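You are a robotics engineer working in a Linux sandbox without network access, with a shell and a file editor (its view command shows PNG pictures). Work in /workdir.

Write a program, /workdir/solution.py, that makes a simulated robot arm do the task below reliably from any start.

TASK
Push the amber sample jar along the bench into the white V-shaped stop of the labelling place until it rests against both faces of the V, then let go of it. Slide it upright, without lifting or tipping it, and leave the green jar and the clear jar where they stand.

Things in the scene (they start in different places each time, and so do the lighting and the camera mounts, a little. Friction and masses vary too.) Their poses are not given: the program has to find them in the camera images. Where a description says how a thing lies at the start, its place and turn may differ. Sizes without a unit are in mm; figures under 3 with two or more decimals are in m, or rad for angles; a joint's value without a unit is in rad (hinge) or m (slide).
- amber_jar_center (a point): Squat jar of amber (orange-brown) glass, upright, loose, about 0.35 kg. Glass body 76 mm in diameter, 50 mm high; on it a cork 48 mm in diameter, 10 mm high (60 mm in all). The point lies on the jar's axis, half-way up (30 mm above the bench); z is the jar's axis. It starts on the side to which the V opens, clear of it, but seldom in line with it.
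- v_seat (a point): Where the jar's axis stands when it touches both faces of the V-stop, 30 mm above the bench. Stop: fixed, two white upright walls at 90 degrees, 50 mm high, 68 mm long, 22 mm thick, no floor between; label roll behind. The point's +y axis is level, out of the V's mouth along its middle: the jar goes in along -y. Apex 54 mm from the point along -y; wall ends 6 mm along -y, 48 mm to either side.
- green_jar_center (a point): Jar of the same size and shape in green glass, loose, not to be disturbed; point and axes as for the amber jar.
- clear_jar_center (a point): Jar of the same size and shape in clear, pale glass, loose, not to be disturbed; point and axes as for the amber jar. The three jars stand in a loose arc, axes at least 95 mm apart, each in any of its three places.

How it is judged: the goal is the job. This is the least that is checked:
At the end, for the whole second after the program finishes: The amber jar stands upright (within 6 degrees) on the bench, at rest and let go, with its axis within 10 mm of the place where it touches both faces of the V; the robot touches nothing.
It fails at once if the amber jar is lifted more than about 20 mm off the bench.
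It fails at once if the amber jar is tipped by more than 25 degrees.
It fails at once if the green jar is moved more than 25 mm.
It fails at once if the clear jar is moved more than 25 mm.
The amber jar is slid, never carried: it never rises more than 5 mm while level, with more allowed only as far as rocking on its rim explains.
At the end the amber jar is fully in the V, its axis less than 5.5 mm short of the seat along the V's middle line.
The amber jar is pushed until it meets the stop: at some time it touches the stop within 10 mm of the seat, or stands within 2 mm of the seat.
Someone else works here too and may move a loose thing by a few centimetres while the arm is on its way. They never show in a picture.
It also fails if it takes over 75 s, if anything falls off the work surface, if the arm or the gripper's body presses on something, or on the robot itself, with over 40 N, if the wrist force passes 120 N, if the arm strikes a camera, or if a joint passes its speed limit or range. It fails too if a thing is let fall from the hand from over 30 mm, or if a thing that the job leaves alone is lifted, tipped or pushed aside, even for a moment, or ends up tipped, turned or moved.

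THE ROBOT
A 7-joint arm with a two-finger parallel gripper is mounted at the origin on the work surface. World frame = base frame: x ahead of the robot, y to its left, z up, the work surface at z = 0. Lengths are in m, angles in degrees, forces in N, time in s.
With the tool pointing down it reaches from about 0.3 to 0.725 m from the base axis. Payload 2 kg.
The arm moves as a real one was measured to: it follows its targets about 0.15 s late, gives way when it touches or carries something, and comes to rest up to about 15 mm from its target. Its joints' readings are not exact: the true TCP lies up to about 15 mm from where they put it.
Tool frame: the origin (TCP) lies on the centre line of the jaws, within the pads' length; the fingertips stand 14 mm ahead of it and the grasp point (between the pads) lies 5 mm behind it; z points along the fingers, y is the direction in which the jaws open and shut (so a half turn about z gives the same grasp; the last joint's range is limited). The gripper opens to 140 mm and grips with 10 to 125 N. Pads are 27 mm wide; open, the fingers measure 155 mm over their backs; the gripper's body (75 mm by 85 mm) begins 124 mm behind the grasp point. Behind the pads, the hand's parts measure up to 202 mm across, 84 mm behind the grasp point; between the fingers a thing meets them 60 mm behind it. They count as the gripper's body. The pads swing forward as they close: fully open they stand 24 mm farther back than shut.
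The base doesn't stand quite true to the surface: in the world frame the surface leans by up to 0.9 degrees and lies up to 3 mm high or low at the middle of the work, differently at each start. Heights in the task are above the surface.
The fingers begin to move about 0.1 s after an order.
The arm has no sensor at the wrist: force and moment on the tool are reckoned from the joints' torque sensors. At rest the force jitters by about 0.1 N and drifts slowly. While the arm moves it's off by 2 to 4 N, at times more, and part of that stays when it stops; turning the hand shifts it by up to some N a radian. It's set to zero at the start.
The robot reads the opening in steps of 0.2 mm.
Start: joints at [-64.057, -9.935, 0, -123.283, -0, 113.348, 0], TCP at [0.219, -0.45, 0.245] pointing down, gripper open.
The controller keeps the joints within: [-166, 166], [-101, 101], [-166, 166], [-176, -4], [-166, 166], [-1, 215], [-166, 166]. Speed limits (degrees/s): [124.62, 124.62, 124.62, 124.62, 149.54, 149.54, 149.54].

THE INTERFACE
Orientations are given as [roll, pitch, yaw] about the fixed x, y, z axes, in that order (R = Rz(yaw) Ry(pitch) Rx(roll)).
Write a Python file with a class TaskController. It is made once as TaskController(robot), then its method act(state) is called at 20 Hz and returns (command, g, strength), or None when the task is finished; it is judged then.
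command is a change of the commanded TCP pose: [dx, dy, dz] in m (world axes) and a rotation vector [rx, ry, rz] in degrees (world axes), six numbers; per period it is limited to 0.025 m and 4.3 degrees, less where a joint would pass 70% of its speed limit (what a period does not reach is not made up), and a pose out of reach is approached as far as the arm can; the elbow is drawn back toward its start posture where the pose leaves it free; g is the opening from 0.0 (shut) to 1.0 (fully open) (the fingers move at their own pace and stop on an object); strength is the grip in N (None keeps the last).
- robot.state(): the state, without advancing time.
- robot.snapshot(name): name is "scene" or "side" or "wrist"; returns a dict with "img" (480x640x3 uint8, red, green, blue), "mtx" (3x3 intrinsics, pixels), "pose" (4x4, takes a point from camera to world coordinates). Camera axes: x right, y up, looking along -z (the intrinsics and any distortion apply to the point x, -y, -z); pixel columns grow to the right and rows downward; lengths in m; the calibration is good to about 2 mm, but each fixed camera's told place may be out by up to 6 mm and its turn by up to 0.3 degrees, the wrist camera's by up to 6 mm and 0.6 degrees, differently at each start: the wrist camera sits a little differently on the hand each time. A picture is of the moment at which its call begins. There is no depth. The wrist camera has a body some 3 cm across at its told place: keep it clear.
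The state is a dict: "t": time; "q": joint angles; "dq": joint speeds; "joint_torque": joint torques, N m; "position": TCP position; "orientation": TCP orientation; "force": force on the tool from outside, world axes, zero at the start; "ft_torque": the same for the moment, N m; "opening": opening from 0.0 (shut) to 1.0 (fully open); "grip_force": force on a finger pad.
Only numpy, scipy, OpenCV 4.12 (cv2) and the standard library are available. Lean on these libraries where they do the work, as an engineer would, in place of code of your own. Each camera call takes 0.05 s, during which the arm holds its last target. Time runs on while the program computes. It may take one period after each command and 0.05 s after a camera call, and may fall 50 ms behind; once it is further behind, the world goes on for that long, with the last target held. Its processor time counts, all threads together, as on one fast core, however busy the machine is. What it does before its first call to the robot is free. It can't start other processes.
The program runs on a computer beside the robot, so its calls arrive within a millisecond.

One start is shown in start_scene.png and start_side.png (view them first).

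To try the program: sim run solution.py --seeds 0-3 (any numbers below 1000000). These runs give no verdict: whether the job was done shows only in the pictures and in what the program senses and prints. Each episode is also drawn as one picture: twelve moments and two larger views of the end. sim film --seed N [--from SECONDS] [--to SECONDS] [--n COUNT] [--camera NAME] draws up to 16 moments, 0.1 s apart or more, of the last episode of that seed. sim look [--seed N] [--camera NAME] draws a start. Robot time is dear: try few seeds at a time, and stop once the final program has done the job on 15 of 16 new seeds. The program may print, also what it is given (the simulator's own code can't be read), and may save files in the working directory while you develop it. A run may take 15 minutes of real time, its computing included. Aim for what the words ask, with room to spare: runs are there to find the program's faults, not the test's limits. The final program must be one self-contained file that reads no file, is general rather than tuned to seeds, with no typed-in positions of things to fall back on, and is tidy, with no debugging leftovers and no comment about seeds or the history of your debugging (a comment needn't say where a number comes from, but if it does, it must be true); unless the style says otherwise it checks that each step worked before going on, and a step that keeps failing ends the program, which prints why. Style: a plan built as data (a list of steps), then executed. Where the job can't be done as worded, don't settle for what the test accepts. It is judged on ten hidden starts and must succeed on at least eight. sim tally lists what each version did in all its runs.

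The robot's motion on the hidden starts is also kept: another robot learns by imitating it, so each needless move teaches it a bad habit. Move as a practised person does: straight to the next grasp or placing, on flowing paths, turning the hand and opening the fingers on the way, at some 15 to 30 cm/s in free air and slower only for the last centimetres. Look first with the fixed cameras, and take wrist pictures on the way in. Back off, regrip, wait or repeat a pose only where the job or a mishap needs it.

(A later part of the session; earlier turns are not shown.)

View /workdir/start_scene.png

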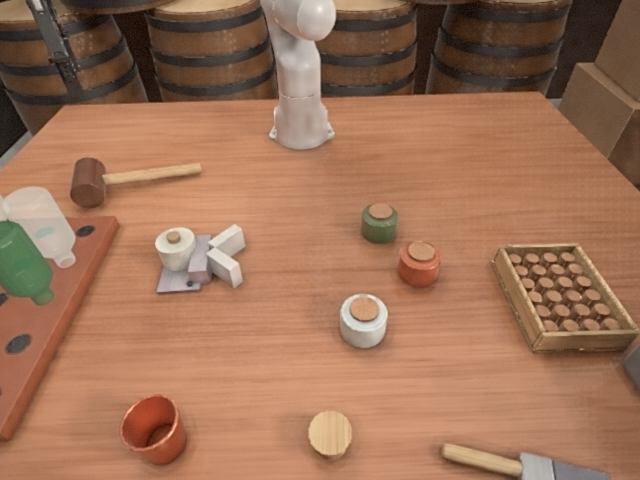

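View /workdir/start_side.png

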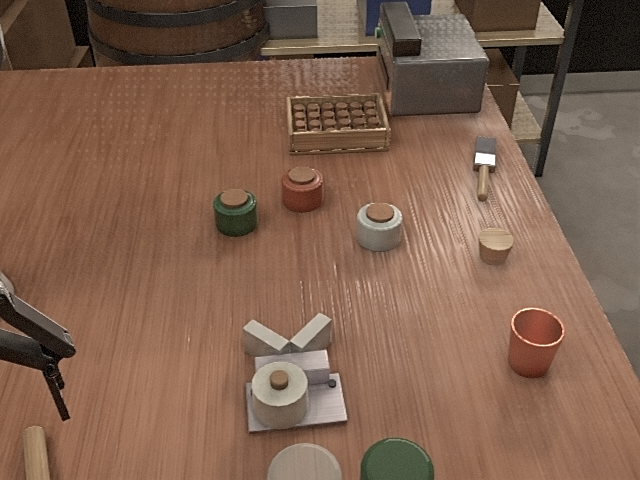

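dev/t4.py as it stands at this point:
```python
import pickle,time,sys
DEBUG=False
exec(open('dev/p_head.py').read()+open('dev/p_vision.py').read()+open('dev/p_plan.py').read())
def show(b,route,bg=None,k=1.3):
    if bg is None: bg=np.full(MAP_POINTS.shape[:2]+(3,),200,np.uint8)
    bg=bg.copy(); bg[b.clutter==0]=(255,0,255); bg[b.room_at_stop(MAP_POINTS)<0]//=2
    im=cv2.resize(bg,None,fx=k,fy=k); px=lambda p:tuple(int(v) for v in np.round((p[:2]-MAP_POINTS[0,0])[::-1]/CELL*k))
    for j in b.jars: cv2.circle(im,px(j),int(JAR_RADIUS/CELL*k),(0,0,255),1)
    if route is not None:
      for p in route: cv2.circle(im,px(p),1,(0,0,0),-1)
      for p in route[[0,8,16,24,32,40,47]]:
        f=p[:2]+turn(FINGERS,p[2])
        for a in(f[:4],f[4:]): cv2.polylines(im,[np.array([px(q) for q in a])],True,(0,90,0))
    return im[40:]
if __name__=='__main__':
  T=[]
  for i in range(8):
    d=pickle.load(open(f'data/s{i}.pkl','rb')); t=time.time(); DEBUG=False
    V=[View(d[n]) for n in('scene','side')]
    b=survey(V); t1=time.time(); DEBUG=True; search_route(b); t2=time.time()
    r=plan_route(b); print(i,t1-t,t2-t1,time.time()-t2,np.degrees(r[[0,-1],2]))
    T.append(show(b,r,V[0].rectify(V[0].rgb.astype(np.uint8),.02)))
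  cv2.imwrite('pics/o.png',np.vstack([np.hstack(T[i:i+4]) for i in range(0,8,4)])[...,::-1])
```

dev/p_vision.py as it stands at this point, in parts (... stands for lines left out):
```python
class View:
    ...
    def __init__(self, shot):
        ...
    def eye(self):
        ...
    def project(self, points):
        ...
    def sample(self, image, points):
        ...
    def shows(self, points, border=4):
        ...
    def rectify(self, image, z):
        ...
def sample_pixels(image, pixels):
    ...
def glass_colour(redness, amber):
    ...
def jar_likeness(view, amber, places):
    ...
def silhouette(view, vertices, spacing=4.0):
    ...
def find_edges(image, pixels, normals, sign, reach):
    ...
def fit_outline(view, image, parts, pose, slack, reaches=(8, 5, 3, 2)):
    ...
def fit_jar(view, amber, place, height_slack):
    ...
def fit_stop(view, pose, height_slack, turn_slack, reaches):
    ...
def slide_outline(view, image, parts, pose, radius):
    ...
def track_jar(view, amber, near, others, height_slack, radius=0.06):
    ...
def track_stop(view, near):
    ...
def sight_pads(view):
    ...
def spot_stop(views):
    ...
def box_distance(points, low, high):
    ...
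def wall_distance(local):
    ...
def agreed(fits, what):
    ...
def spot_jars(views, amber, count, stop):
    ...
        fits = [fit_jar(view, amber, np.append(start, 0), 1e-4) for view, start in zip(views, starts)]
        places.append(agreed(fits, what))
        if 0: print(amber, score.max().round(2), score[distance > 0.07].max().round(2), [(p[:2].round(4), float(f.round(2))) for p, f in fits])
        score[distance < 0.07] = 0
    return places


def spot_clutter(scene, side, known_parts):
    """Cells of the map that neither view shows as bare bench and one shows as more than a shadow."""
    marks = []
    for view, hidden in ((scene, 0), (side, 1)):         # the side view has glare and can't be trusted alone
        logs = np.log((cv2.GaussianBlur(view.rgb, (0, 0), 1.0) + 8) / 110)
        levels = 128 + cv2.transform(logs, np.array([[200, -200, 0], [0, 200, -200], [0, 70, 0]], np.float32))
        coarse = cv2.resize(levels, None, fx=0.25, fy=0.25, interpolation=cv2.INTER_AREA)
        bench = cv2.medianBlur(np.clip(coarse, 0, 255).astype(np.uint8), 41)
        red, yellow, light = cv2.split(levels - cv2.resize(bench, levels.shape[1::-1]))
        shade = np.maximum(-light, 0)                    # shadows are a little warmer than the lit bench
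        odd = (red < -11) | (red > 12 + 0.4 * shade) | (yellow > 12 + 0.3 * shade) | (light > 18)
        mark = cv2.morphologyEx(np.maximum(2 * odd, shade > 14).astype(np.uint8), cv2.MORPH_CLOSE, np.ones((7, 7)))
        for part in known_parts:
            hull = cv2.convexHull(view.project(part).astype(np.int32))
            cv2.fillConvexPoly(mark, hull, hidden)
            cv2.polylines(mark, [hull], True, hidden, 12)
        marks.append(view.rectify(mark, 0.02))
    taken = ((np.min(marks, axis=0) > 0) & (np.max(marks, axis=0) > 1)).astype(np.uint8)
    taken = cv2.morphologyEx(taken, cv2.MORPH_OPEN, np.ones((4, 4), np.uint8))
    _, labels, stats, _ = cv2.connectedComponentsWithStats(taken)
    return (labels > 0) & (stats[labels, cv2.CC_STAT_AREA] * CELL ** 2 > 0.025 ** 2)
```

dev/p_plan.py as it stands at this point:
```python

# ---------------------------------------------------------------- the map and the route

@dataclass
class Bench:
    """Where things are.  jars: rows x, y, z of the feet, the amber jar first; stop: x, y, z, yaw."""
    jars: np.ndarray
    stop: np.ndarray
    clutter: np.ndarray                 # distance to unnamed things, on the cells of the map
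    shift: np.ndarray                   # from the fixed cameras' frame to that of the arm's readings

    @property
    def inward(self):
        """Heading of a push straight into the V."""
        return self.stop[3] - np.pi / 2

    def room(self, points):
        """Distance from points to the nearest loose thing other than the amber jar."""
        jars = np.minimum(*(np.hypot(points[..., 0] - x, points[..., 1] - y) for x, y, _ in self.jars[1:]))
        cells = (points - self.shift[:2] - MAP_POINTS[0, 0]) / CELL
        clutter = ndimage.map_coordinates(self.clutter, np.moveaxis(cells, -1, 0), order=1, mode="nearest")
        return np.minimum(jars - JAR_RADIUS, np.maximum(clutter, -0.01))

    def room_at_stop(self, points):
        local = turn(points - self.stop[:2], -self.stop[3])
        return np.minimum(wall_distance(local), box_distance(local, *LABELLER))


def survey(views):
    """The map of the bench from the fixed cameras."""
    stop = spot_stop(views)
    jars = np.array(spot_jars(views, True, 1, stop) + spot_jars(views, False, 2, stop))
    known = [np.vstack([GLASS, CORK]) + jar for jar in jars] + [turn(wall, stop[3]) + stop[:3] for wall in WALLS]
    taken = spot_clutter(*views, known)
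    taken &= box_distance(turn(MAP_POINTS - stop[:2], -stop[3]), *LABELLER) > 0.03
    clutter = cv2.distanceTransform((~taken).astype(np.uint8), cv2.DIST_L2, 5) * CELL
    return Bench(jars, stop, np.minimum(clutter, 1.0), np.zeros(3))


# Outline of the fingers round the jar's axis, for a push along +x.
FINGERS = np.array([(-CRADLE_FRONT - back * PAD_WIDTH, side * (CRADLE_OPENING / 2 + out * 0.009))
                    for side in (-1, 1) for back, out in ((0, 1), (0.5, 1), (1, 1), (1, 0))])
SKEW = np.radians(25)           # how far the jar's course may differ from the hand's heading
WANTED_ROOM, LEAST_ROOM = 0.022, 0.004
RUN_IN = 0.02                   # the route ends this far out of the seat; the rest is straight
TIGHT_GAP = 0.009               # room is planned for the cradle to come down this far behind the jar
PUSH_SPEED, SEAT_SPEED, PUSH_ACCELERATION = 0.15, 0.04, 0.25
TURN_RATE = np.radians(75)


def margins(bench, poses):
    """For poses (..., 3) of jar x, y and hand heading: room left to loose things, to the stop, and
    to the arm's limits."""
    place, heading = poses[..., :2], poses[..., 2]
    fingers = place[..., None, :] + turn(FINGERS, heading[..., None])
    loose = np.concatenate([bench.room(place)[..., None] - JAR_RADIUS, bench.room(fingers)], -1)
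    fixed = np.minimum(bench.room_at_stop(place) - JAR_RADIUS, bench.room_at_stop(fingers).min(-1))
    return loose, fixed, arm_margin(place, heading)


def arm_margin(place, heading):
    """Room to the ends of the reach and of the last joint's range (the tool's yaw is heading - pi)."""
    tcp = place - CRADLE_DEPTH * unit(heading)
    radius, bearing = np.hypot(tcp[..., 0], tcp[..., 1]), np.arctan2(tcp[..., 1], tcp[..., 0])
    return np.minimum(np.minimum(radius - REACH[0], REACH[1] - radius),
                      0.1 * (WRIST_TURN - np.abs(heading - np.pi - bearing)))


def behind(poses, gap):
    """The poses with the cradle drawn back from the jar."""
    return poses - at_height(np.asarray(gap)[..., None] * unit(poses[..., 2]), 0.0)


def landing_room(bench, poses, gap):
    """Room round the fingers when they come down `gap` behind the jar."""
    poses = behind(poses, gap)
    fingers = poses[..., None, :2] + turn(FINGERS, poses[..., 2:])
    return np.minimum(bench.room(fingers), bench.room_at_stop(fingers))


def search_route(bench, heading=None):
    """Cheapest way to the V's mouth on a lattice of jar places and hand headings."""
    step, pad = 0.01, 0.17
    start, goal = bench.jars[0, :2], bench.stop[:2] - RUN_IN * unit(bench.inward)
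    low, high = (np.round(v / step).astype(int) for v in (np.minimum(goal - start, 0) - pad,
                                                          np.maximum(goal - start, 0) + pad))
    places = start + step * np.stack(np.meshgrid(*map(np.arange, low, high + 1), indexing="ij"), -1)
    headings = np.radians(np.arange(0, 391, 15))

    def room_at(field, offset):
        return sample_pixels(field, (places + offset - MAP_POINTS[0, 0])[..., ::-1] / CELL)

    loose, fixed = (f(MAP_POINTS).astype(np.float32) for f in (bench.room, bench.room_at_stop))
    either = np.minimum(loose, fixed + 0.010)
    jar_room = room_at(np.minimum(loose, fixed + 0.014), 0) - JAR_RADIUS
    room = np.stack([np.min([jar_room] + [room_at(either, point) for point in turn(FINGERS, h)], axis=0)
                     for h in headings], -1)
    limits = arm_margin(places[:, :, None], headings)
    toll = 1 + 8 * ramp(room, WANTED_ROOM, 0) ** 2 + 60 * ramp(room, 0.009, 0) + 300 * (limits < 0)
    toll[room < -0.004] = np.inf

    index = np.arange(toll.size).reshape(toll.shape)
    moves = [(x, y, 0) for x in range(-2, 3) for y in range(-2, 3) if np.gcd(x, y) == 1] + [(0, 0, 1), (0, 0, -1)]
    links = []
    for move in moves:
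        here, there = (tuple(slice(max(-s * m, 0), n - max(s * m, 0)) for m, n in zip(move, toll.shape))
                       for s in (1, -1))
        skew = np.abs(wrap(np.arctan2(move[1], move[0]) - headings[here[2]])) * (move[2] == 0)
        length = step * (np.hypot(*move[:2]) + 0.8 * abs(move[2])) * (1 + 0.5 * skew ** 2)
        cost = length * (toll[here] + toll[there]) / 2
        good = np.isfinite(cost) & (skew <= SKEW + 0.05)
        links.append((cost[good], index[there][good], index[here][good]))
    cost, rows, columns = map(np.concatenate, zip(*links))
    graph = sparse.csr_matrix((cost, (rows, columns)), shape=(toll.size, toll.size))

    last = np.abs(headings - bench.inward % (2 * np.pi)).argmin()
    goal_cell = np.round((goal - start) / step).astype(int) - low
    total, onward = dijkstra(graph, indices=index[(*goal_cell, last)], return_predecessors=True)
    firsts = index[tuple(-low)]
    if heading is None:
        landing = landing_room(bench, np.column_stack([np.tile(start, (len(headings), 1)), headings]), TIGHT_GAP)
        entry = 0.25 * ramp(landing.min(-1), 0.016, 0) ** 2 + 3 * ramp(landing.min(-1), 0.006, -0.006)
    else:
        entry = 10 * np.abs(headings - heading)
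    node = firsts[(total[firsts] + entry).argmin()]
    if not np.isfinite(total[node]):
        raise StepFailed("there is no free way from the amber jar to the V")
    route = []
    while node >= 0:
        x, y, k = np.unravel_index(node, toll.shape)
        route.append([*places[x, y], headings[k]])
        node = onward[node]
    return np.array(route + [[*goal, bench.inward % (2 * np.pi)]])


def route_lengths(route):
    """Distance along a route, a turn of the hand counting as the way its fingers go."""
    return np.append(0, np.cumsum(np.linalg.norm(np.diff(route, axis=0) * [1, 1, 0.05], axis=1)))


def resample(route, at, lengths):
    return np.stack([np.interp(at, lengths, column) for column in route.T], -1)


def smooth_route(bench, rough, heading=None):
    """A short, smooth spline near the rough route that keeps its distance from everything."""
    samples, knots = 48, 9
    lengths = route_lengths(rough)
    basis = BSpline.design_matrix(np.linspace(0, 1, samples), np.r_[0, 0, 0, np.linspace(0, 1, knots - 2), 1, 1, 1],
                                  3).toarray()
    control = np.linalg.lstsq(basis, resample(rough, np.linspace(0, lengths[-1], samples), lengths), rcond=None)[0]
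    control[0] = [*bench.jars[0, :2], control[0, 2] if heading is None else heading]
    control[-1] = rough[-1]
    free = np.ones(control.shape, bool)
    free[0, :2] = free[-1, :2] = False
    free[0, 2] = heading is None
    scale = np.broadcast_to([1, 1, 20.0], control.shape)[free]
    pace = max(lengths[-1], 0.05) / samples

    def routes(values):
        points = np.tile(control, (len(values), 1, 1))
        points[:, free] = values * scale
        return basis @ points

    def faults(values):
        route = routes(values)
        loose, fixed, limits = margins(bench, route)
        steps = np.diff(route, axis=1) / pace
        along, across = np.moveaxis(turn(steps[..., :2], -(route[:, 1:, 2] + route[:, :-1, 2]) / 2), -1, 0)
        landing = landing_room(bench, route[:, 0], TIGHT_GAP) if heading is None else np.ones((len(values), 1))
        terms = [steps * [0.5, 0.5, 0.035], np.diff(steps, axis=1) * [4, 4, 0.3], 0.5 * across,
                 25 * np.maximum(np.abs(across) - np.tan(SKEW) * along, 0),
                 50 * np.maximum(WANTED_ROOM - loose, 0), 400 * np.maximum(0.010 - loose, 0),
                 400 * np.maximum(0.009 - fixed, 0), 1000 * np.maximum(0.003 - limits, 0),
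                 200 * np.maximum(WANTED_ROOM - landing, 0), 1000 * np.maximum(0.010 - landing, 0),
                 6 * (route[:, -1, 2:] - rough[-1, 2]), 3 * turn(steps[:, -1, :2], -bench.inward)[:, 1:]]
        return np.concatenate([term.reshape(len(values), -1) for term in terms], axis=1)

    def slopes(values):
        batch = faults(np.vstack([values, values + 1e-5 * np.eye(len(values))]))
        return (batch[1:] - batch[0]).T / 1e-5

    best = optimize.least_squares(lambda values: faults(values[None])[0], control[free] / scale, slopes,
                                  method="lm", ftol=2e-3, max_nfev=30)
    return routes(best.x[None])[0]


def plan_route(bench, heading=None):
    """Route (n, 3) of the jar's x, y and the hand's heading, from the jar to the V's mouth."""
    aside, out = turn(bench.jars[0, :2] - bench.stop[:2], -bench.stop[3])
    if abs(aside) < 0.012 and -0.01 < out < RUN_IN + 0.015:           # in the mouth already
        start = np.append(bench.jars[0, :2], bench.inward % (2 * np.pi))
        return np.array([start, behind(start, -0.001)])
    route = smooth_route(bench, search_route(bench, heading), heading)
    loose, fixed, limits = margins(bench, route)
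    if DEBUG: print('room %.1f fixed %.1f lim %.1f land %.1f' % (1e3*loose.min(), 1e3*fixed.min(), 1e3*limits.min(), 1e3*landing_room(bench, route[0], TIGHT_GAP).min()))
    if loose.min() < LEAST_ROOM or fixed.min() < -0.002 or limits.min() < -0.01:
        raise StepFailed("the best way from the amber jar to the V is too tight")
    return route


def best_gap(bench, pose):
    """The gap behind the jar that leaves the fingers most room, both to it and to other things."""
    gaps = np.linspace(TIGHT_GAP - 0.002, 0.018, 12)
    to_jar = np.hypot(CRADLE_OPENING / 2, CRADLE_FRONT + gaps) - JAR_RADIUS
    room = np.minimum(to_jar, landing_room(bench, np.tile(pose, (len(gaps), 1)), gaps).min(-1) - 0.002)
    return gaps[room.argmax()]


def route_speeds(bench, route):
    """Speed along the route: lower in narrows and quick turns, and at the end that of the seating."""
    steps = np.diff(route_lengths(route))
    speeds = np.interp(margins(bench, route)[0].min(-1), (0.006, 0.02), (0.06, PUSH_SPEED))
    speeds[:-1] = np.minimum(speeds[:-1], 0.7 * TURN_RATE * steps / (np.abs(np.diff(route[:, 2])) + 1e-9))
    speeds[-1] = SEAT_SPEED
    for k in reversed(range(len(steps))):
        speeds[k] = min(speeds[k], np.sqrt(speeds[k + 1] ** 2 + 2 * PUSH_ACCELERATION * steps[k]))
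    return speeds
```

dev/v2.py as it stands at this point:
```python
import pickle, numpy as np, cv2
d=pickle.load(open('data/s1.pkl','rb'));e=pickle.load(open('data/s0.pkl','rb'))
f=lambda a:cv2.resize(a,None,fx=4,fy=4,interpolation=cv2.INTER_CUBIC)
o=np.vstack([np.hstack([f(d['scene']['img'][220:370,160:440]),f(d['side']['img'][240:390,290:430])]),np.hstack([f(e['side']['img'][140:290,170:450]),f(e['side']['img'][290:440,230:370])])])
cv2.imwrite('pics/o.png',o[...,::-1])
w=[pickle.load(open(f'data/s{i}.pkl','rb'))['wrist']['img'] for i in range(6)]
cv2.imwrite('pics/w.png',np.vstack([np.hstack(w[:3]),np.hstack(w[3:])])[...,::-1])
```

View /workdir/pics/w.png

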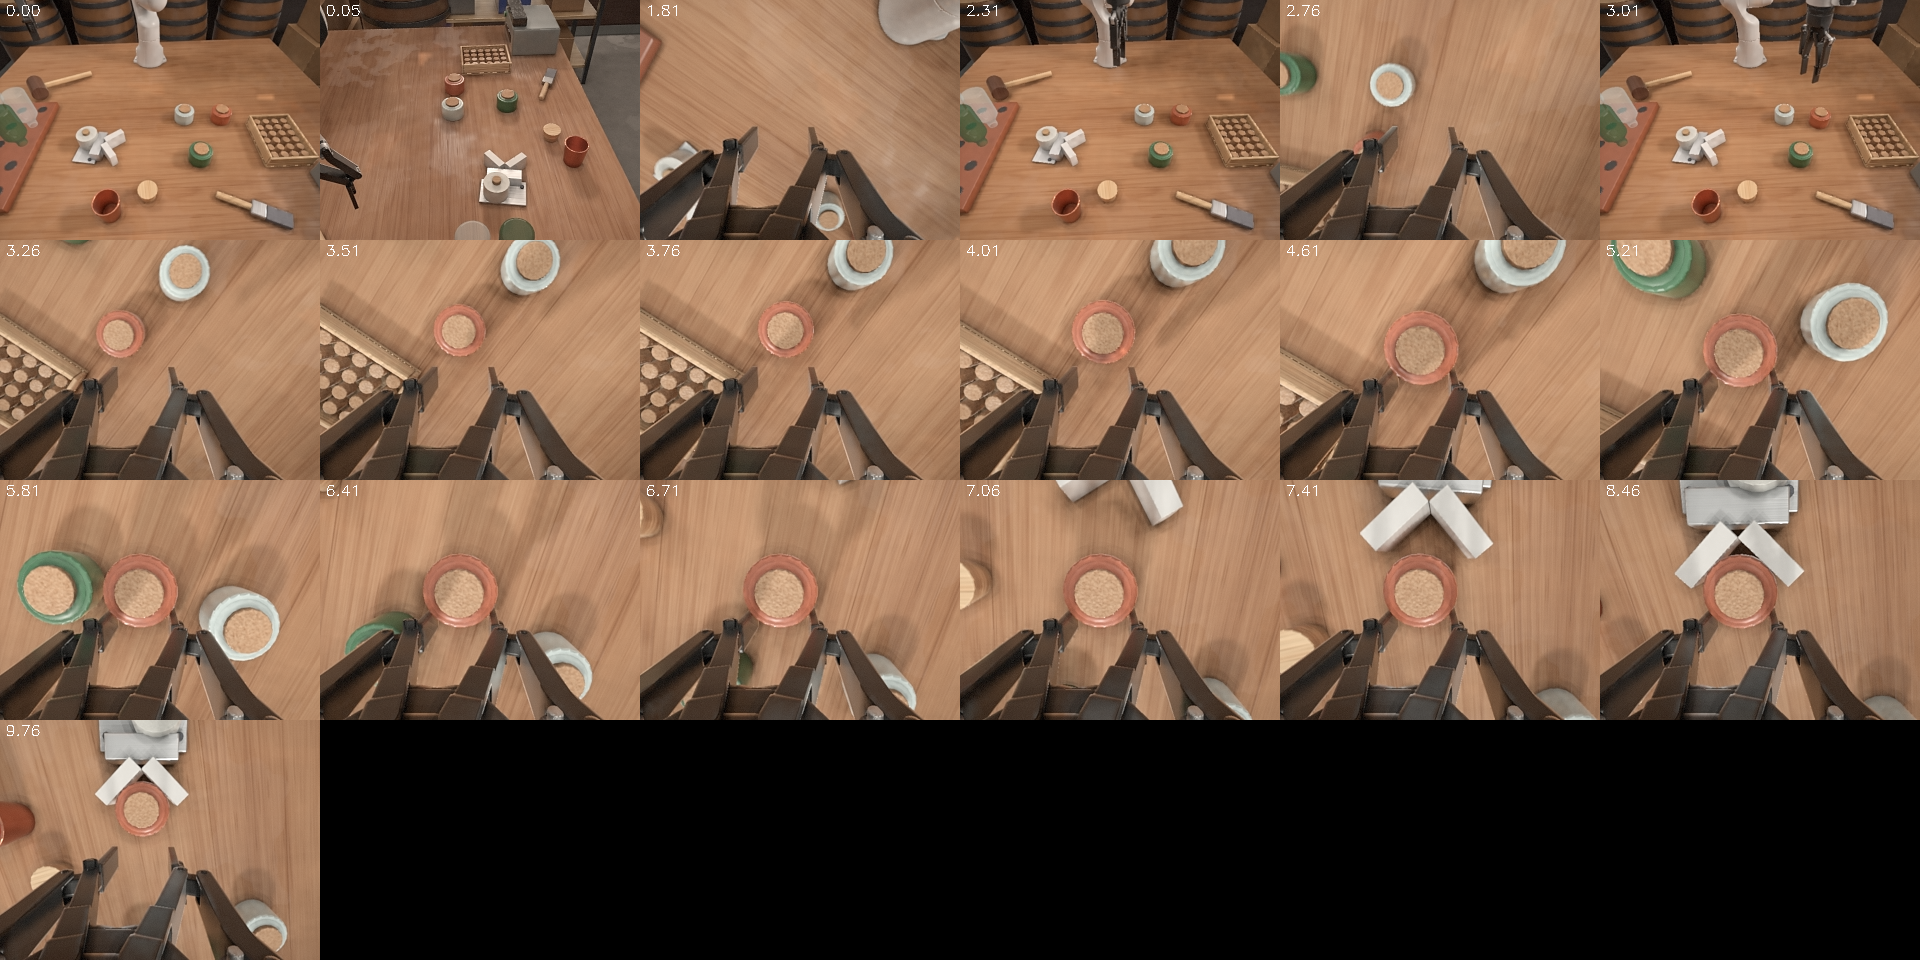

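```bash
cd /workdir; cat > dev/t8.py <<'E'
import sys; sys.path.insert(0,'dev')
from t4 import *
T=[]
for i in range(8):
    d=pickle.load(open(f'data/s{i}.pkl','rb'))
    V=[View(d[n]) for n in('scene','side')]; b=survey(V)
    for v in V:
        im=v.rectify(v.rgb.astype(np.uint8),.02)
        g=cv2.GaussianBlur(np.log(v.grey+8),(0,0),.7); e=np.hypot(cv2.Sobel(g,-1,1,0),cv2.Sobel(g,-1,0,1))/8
        e=cv2.cvtColor(np.clip(v.rectify(e,.02)*2550,0,255).astype(np.uint8),cv2.COLOR_GRAY2RGB)
        c,_=cv2.findContours((b.clutter==0).astype(np.uint8),1,1); cv2.drawContours(im,c,-1,(255,0,255))
        T+=[cv2.resize(a[90:,220:],None,fx=1.6,fy=1.6) for a in(im,e)]
cv2.imwrite('pics/o.png',np.vstack([np.hstack(T[i:i+8]) for i in range(0,32,8)])[...,::-1])
E
python3 dev/t8.py
```

View /workdir/pics/o.png

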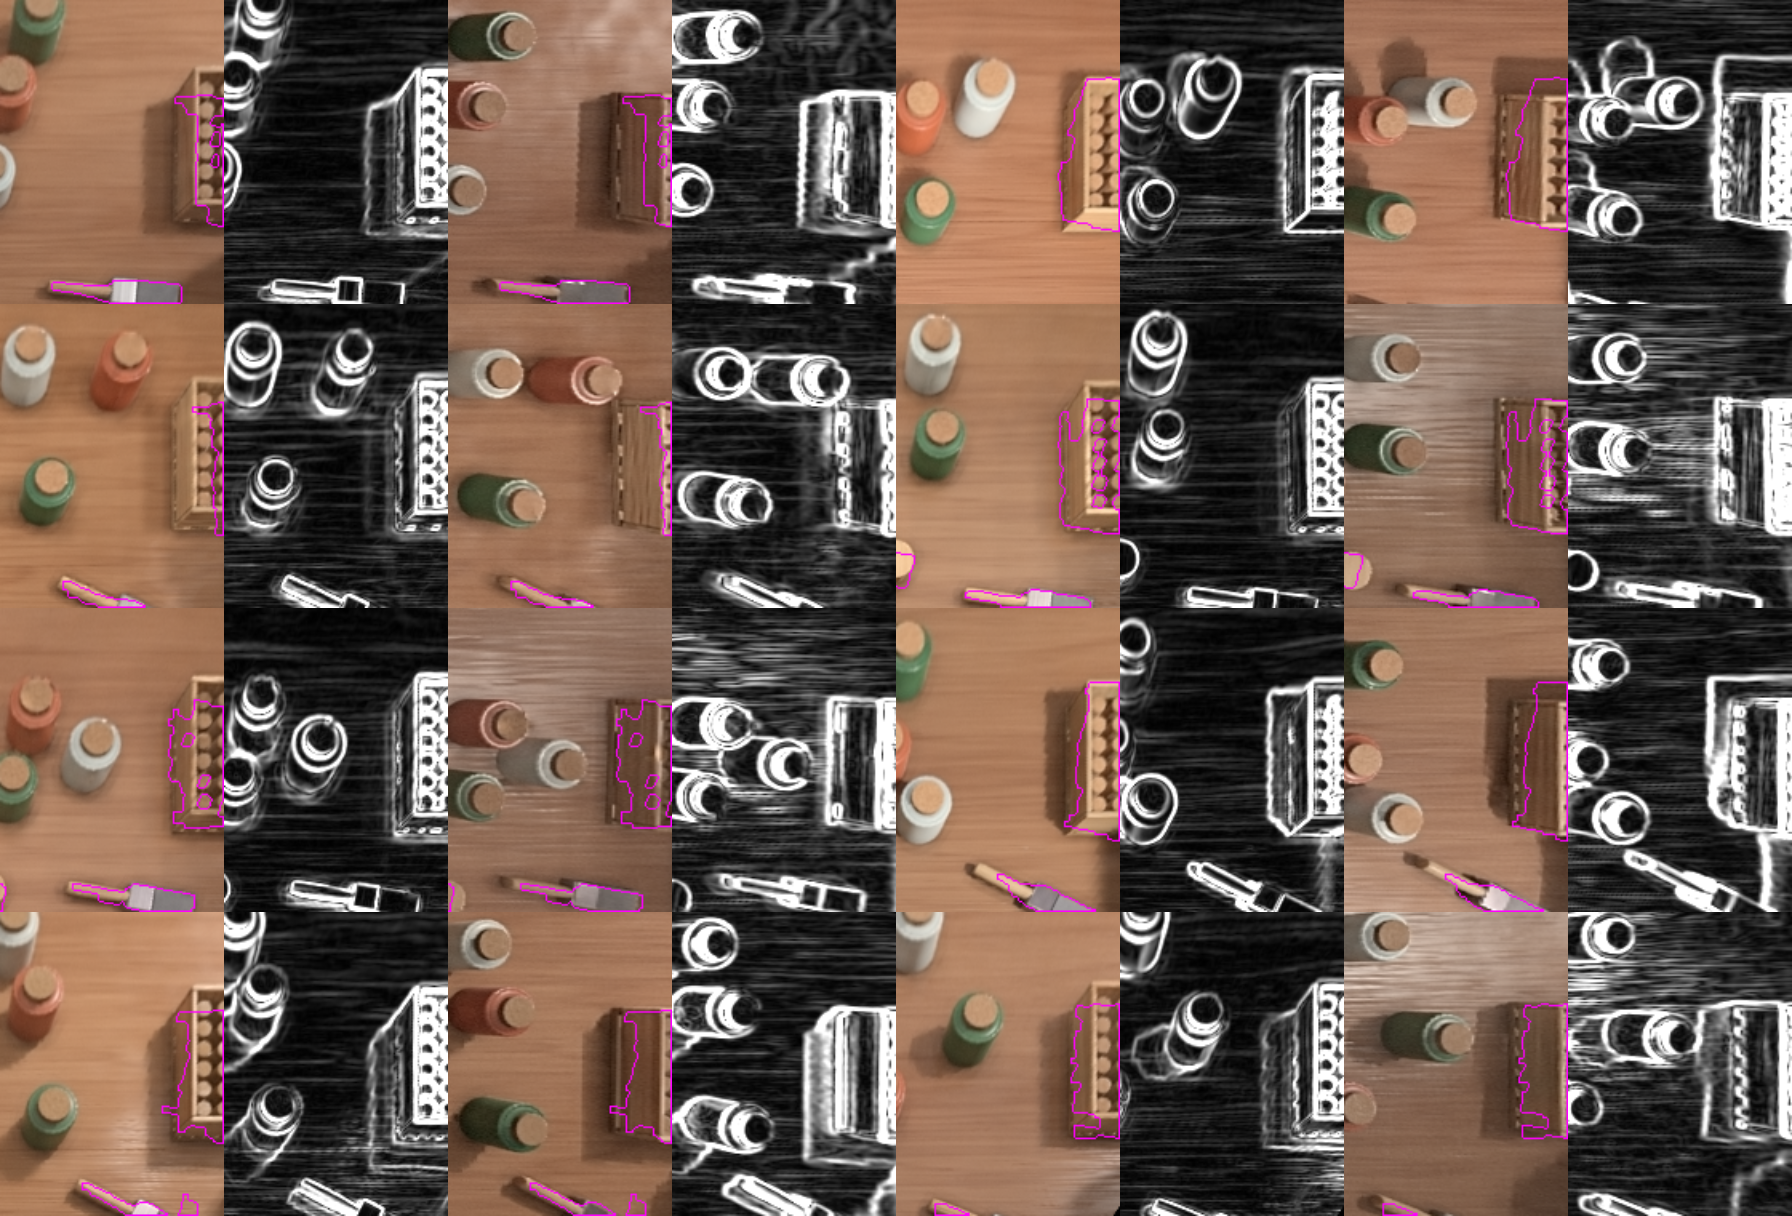

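```bash
cd /workdir; python3 - <<'E'
s=open('dev/p_vision.py').read()
a=s.index('def spot_clutter')
s=s[:a]+'''def unlike_bench(view):
    """Masks of the pixels that are oddly coloured or rich in edges, and of those that are dark."""
    logs = np.log((cv2.GaussianBlur(view.rgb, (0, 0), 1.0) + 8) / 110)
    levels = 128 + cv2.transform(logs, np.array([[200, -200, 0], [0, 200, -200], [0, 70, 0]], np.float32))
    coarse = cv2.resize(levels, None, fx=0.25, fy=0.25, interpolation=cv2.INTER_AREA)
    bench = cv2.medianBlur(np.clip(coarse, 0, 255).astype(np.uint8), 41)
    red, yellow, light = cv2.split(levels - cv2.resize(bench, levels.shape[1::-1]))
    shade = np.maximum(-light, 0)                        # shadows are a little warmer than the lit bench
    glare = yellow < 0.5 * red                           # and glare is greyer
    coloured = ((red < -9) & ~glare) | (red > 12 + 0.4 * shade) | (yellow > 12 + 0.3 * shade)
    edged = np.hypot(cv2.Sobel(light, -1, 1, 0), cv2.Sobel(light, -1, 0, 1)) > 36
    return coloured | edged, shade > 14


def spot_clutter(scene, side, known_parts):
    """Cells of the map over which, at some height, both views show something other than bench.

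    The scene view decides; the side view, which has more glare, only rules out what it sees bare.
    """
    masks = [unlike_bench(scene)[0], np.logical_or(*unlike_bench(side))]
    masks = [cv2.morphologyEx(mask.astype(np.uint8), cv2.MORPH_CLOSE, np.ones((size, size)))
             for mask, size in zip(masks, (7, 11))]
    for view, mask, hidden in zip((scene, side), masks, (0, 1)):
        for part in known_parts:
            hull = cv2.convexHull(view.project(part).astype(np.int32))
            cv2.fillConvexPoly(mask, hull, hidden)
            cv2.polylines(mask, [hull], True, hidden, 12)
    masks[0] = cv2.morphologyEx(masks[0], cv2.MORPH_OPEN, np.ones((9, 9)))      # drops the rims of shadows
    taken = np.max([scene.rectify(masks[0], z) & side.rectify(masks[1], z) for z in (0.015, 0.035, 0.055)], axis=0)
    _, labels, stats, _ = cv2.connectedComponentsWithStats(taken)
    return (labels > 0) & (stats[labels, cv2.CC_STAT_AREA] * CELL ** 2 > 0.03 ** 2)

'''
open('dev/p_vision.py','w').write(s)
E
OMP_NUM_THREADS=1 python3 dev/t4.py
```

View /workdir/pics/o.png

```text
room 22.1 fixed 14.1 lim 99.2 land 21.7
0 0.562828540802002 0.12724733352661133 0.2449188232421875 [275.9243776  250.75049782]
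room 26.5 fixed 14.1 lim 85.2 land 18.6
1 0.4705333709716797 0.09642982482910156 0.1380460262298584 [285.87922267 292.74637002]
room 20.2 fixed 14.1 lim 79.8 land 40.4
2 0.4786570072174072 0.1443634033203125 0.20200109481811523 [304.70941011 261.21495004]
room 37.1 fixed 14.1 lim 67.2 land 28.8
3 0.4859750270843506 0.1065976619720459 0.1480729579925537 [263.0888393  272.57753297]
room 20.0 fixed 14.1 lim 15.4 land 21.9
4 0.4834418296813965 0.1334211826324463 0.2159442901611328 [301.64099864 262.80309359]
room 21.8 fixed 14.1 lim 107.6 land 21.7
5 0.5129725933074951 0.10866951942443848 0.16512441635131836 [280.10776388 253.77708032]
room 27.4 fixed 14.1 lim 101.2 land 50.0
6 0.5058400630950928 0.114593505859375 0.1703169345855713 [274.20327867 274.15408355]
room 71.2 fixed 14.1 lim 16.4 land 75.3
7 0.521644115447998 0.11599302291870117 0.24990463256835938 [207.97931215 254.9676341 ]
```

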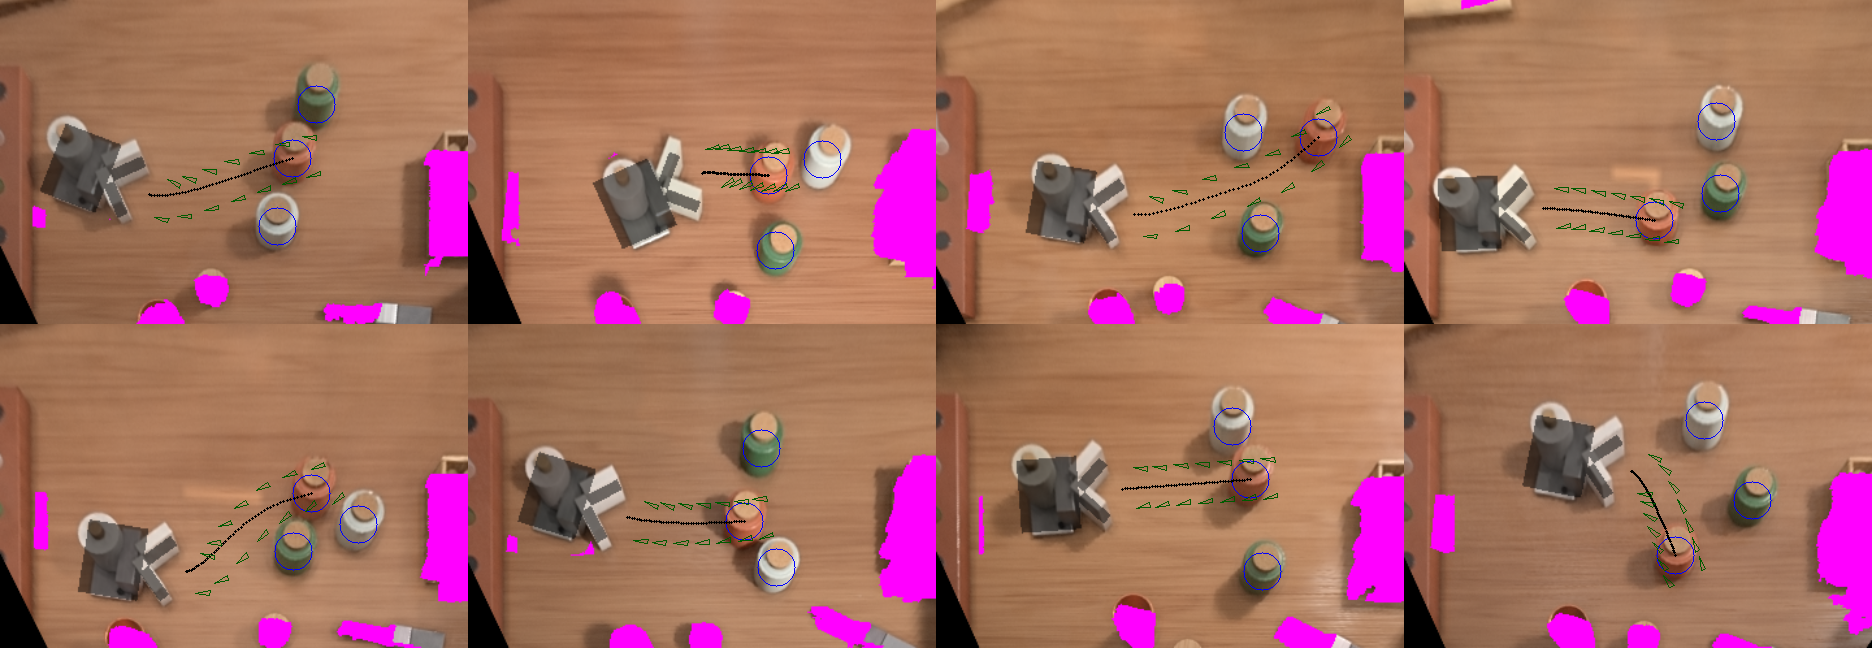

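```bash
cd /workdir; python3 - <<'E'
s=open('dev/p_vision.py').read()
s=s.replace("(red > 12 + 0.4 * shade) | (yellow > 12 + 0.3 * shade)","(np.maximum(red, yellow) > 12 + 0.7 * shade)").replace("0, 1)) > 36","0, 1)) > 44").replace("zip(masks, (7, 11))","zip(masks, (5, 11))")
s=s.replace("def spot_clutter(scene, side, known_parts):","def spot_clutter(scene, side, known_parts, known_cells):")
s=s.replace("    _, labels, stats, _ = cv2.conn","    taken[known_cells] = 0\n    _, labels, stats, _ = cv2.conn")
open('dev/p_vision.py','w').write(s)
s=open('dev/p_plan.py').read()
s=s.replace('''    taken = spot_clutter(*views, known)
    taken &= box_distance(turn(MAP_POINTS - stop[:2], -stop[3]), *LABELLER) > 0.03
''','''    taken = spot_clutter(*views, known, stop_distance(MAP_POINTS, stop) < 0.03)
''')
s=s.replace('''        local = turn(points - self.stop[:2], -self.stop[3])
        return np.minimum(wall_distance(local), box_distance(local, *LABELLER))
''','''        return stop_distance(points, self.stop)


def stop_distance(points, stop):
    local = turn(points - stop[:2], -stop[3])
    return np.minimum(wall_distance(local), box_distance(local, *LABELLER))
''')
s=s.replace('''def smooth_route(bench, rough, heading=None):
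    """A short, smooth spline near the rough route that keeps its distance from everything."""''','''def smooth_route(bench, rough, under_way=False):
    """A short, smooth spline near the rough route that keeps its distance from everything.

    With the push under way it leaves as the rough route does; else the first heading is free.
    """''')
s=s.replace("    control[0] = [*bench.jars[0, :2], control[0, 2] if heading is None else heading]\n    control[-1] = rough[-1]\n","    control[[0, -1]] = rough[[0, -1]]\n    course = np.arctan2(*(control[1] - control[0])[1::-1])\n")
s=s.replace("free[0, 2] = heading is None","free[0, 2] = not under_way")
s=s.replace("        landing = landing_room(bench, route[:, 0], TIGHT_GAP) if heading is None else np.ones((len(values), 1))\n","        landing = landing_room(bench, route[:, 0], TIGHT_GAP)\n")
s=s.replace('''                 200 * np.maximum(WANTED_ROOM - landing, 0), 1000 * np.maximum(0.010 - landing, 0),
                 6 * (route[:, -1, 2:] - rough[-1, 2]), 3 * turn(steps[:, -1, :2], -bench.inward)[:, 1:]]
''','''                 6 * (route[:, -1, 2:] - rough[-1, 2]), 3 * turn(steps[:, -1, :2], -bench.inward)[:, 1:]]
        if under_way:
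            terms += [4 * turn(steps[:, 0, :2], -course)[:, 1:]]
        else:
            terms += [200 * np.maximum(WANTED_ROOM - landing, 0), 1000 * np.maximum(0.010 - landing, 0)]
''')
s=s.replace("    return np.array(route + [[*goal","    route[0][2] = route[0][2] if heading is None else heading\n    return np.array(route + [[*goal")
a=s.index('def plan_route'); b=s.index('def best_gap')
s=s[:a]+'''def least_room(bench, route, under_way=False):
    """The least distance to loose things along a route, the fingers' landing included."""
    room = margins(bench, route)[0].min()
    return room if under_way else min(room, landing_room(bench, route[0], TIGHT_GAP).min())


def plan_route(bench, heading=None):
    """Route (n, 3) of the jar's x, y and the hand's heading, from the jar to the V's mouth.

    heading: that of the hand, if it is behind the jar already.
    """
    aside, out = turn(bench.jars[0, :2] - bench.stop[:2], -bench.stop[3])
    if abs(aside) < 0.012 and -0.01 < out < RUN_IN + 0.015:           # in the mouth already
        return np.array([[*bench.jars[0, :2], bench.inward % (2 * np.pi) if heading is None else heading]])
    route = smooth_route(bench, search_route(bench, heading), heading is not None)
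    _, fixed, limits = margins(bench, route)
    if DEBUG: print('    PLAN room %.1f fixed %.1f lim %.1f' % (1e3*least_room(bench, route, heading is not None), 1e3*fixed.min(), 1e3*limits.min()), np.degrees(route[[0,-1],2]).round())
    if least_room(bench, route, heading is not None) < LEAST_ROOM or fixed.min() < -0.002 or limits.min() < -0.01:
        raise StepFailed("the best way from the amber jar to the V is too tight")
    return route


'''+s[b:]
s=s.replace("    speeds[-1] = SEAT_SPEED\n","    speeds[-2:] = 1.5 * SEAT_SPEED, SEAT_SPEED\n")
s=s.replace("Speed along the route: lower","Speed along a route that ends in the seat: lower").replace("quick turns, and at the end that of the seating.","quick turns, and at the end.")
s=s.replace("np.interp(margins(bench, route)[0].min(-1), (0.006, 0.02), (0.06, PUSH_SPEED))","np.interp(margins(bench, route)[0].min(-1), (0.006, 0.018), (0.07, PUSH_SPEED))")
s=s.replace("    speeds[-2:] = 1.5 * SEAT_SPEED, SEAT_SPEED\n","    speeds[-2:] = np.minimum(speeds[-2:], (1.5 * SEAT_SPEED, SEAT_SPEED))\n")
open('dev/p_plan.py','w').write(s)
E
OMP_NUM_THREADS=1 python3 dev/t4.py >/dev/null
cat > dev/t9.py <<'E'
import sys; sys.path.insert(0,'dev')
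import t4; from t4 import *
rng=np.random.default_rng(1); out=[]
occ=(MAP_POINTS[...,1]>.36)&(MAP_POINTS[...,0]>.5)&(MAP_POINTS[...,0]<.72)|(np.linalg.norm(MAP_POINTS-[.8,0.03],axis=-1)<.033)
cl=cv2.distanceTransform((~occ).astype(np.uint8),cv2.DIST_L2,5)*CELL
while len(out)<200:
    stop=np.array([rng.uniform(.42,.71),rng.uniform(-.21,-.01),0,rng.uniform(-.5,.5)])
    J=np.c_[rng.uniform(.39,.72,3),rng.uniform(0.02,.29,3),np.zeros(3)]
    D=np.linalg.norm(J[:,None]-J,axis=-1)[np.triu_indices(3,1)]
    if D.min()<.095 or np.sort(D)[1]>.2 or np.hypot(*J[0,:2])>.71: continue
    l=turn(J[:,:2]-stop[:2],-stop[3])
    if l[0,1]<.06 or np.linalg.norm(l,axis=1).min()<.11: continue
    b=Bench(J,stop,cl,np.zeros(3)); r=None
    try:
        r=smooth_route(b,search_route(b)); lo,fx,lim=margins(b,r); st=np.diff(r,axis=0); sk=np.abs(wrap(np.arctan2(st[:,1],st[:,0])-r[1:,2]))[np.linalg.norm(st[:,:2],axis=1)>.001]
        q=(least_room(b,r)*1e3,fx.min()*1e3,lim.min()*1e3,np.degrees(sk.max()),np.degrees(np.abs(st[:,2]).sum()),np.linalg.norm(st[:,:2],axis=1).sum()/np.linalg.norm(l[0]))
    except StepFailed: q=(-99,0,0,0,0,0)
    out.append((q,b,r))
Q=np.array([o[0] for o in out]); np.set_printoptions(precision=1,suppress=True); print(np.percentile(Q,[0,1,3,10,50,90,97,100],axis=0))
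idx=list(np.argsort(Q[:,0])[:10])+list(np.argsort(Q[:,1])[:2])+list(np.argsort(-Q[:,3])[:4])+list(np.argsort(-Q[:,4])[:4])
T=[cv2.putText(np.ascontiguousarray(show(out[i][1],out[i][2],k=1.3)[:,90:]),str(Q[i].round(0)),(3,15),0,.45,(0,0,0)) for i in idx]
cv2.imwrite('pics/w.png',np.vstack([np.hstack(T[i:i+5]) for i in range(0,20,5)])[...,::-1])
E
OMP_NUM_THREADS=1 python3 dev/t9.py
```

View /workdir/pics/o.png

View /workdir/pics/w.png

```text
[[-99.    0.    0.    0.    0.    0. ]
 [  4.2   5.9   1.5   0.3   0.8   0.8]
 [  9.7   8.8   2.8   0.8   2.    0.9]
 [ 15.2  14.1   5.3   2.8   7.8   0.9]
 [ 21.   14.1  59.7  17.4  34.4   0.9]
 [ 64.3  14.1 107.   27.   91.    1.1]
 [ 79.6  14.1 133.1  28.3 150.    1.3]
 [113.7  14.1 150.5 173.1 604.9   1.8]]
```

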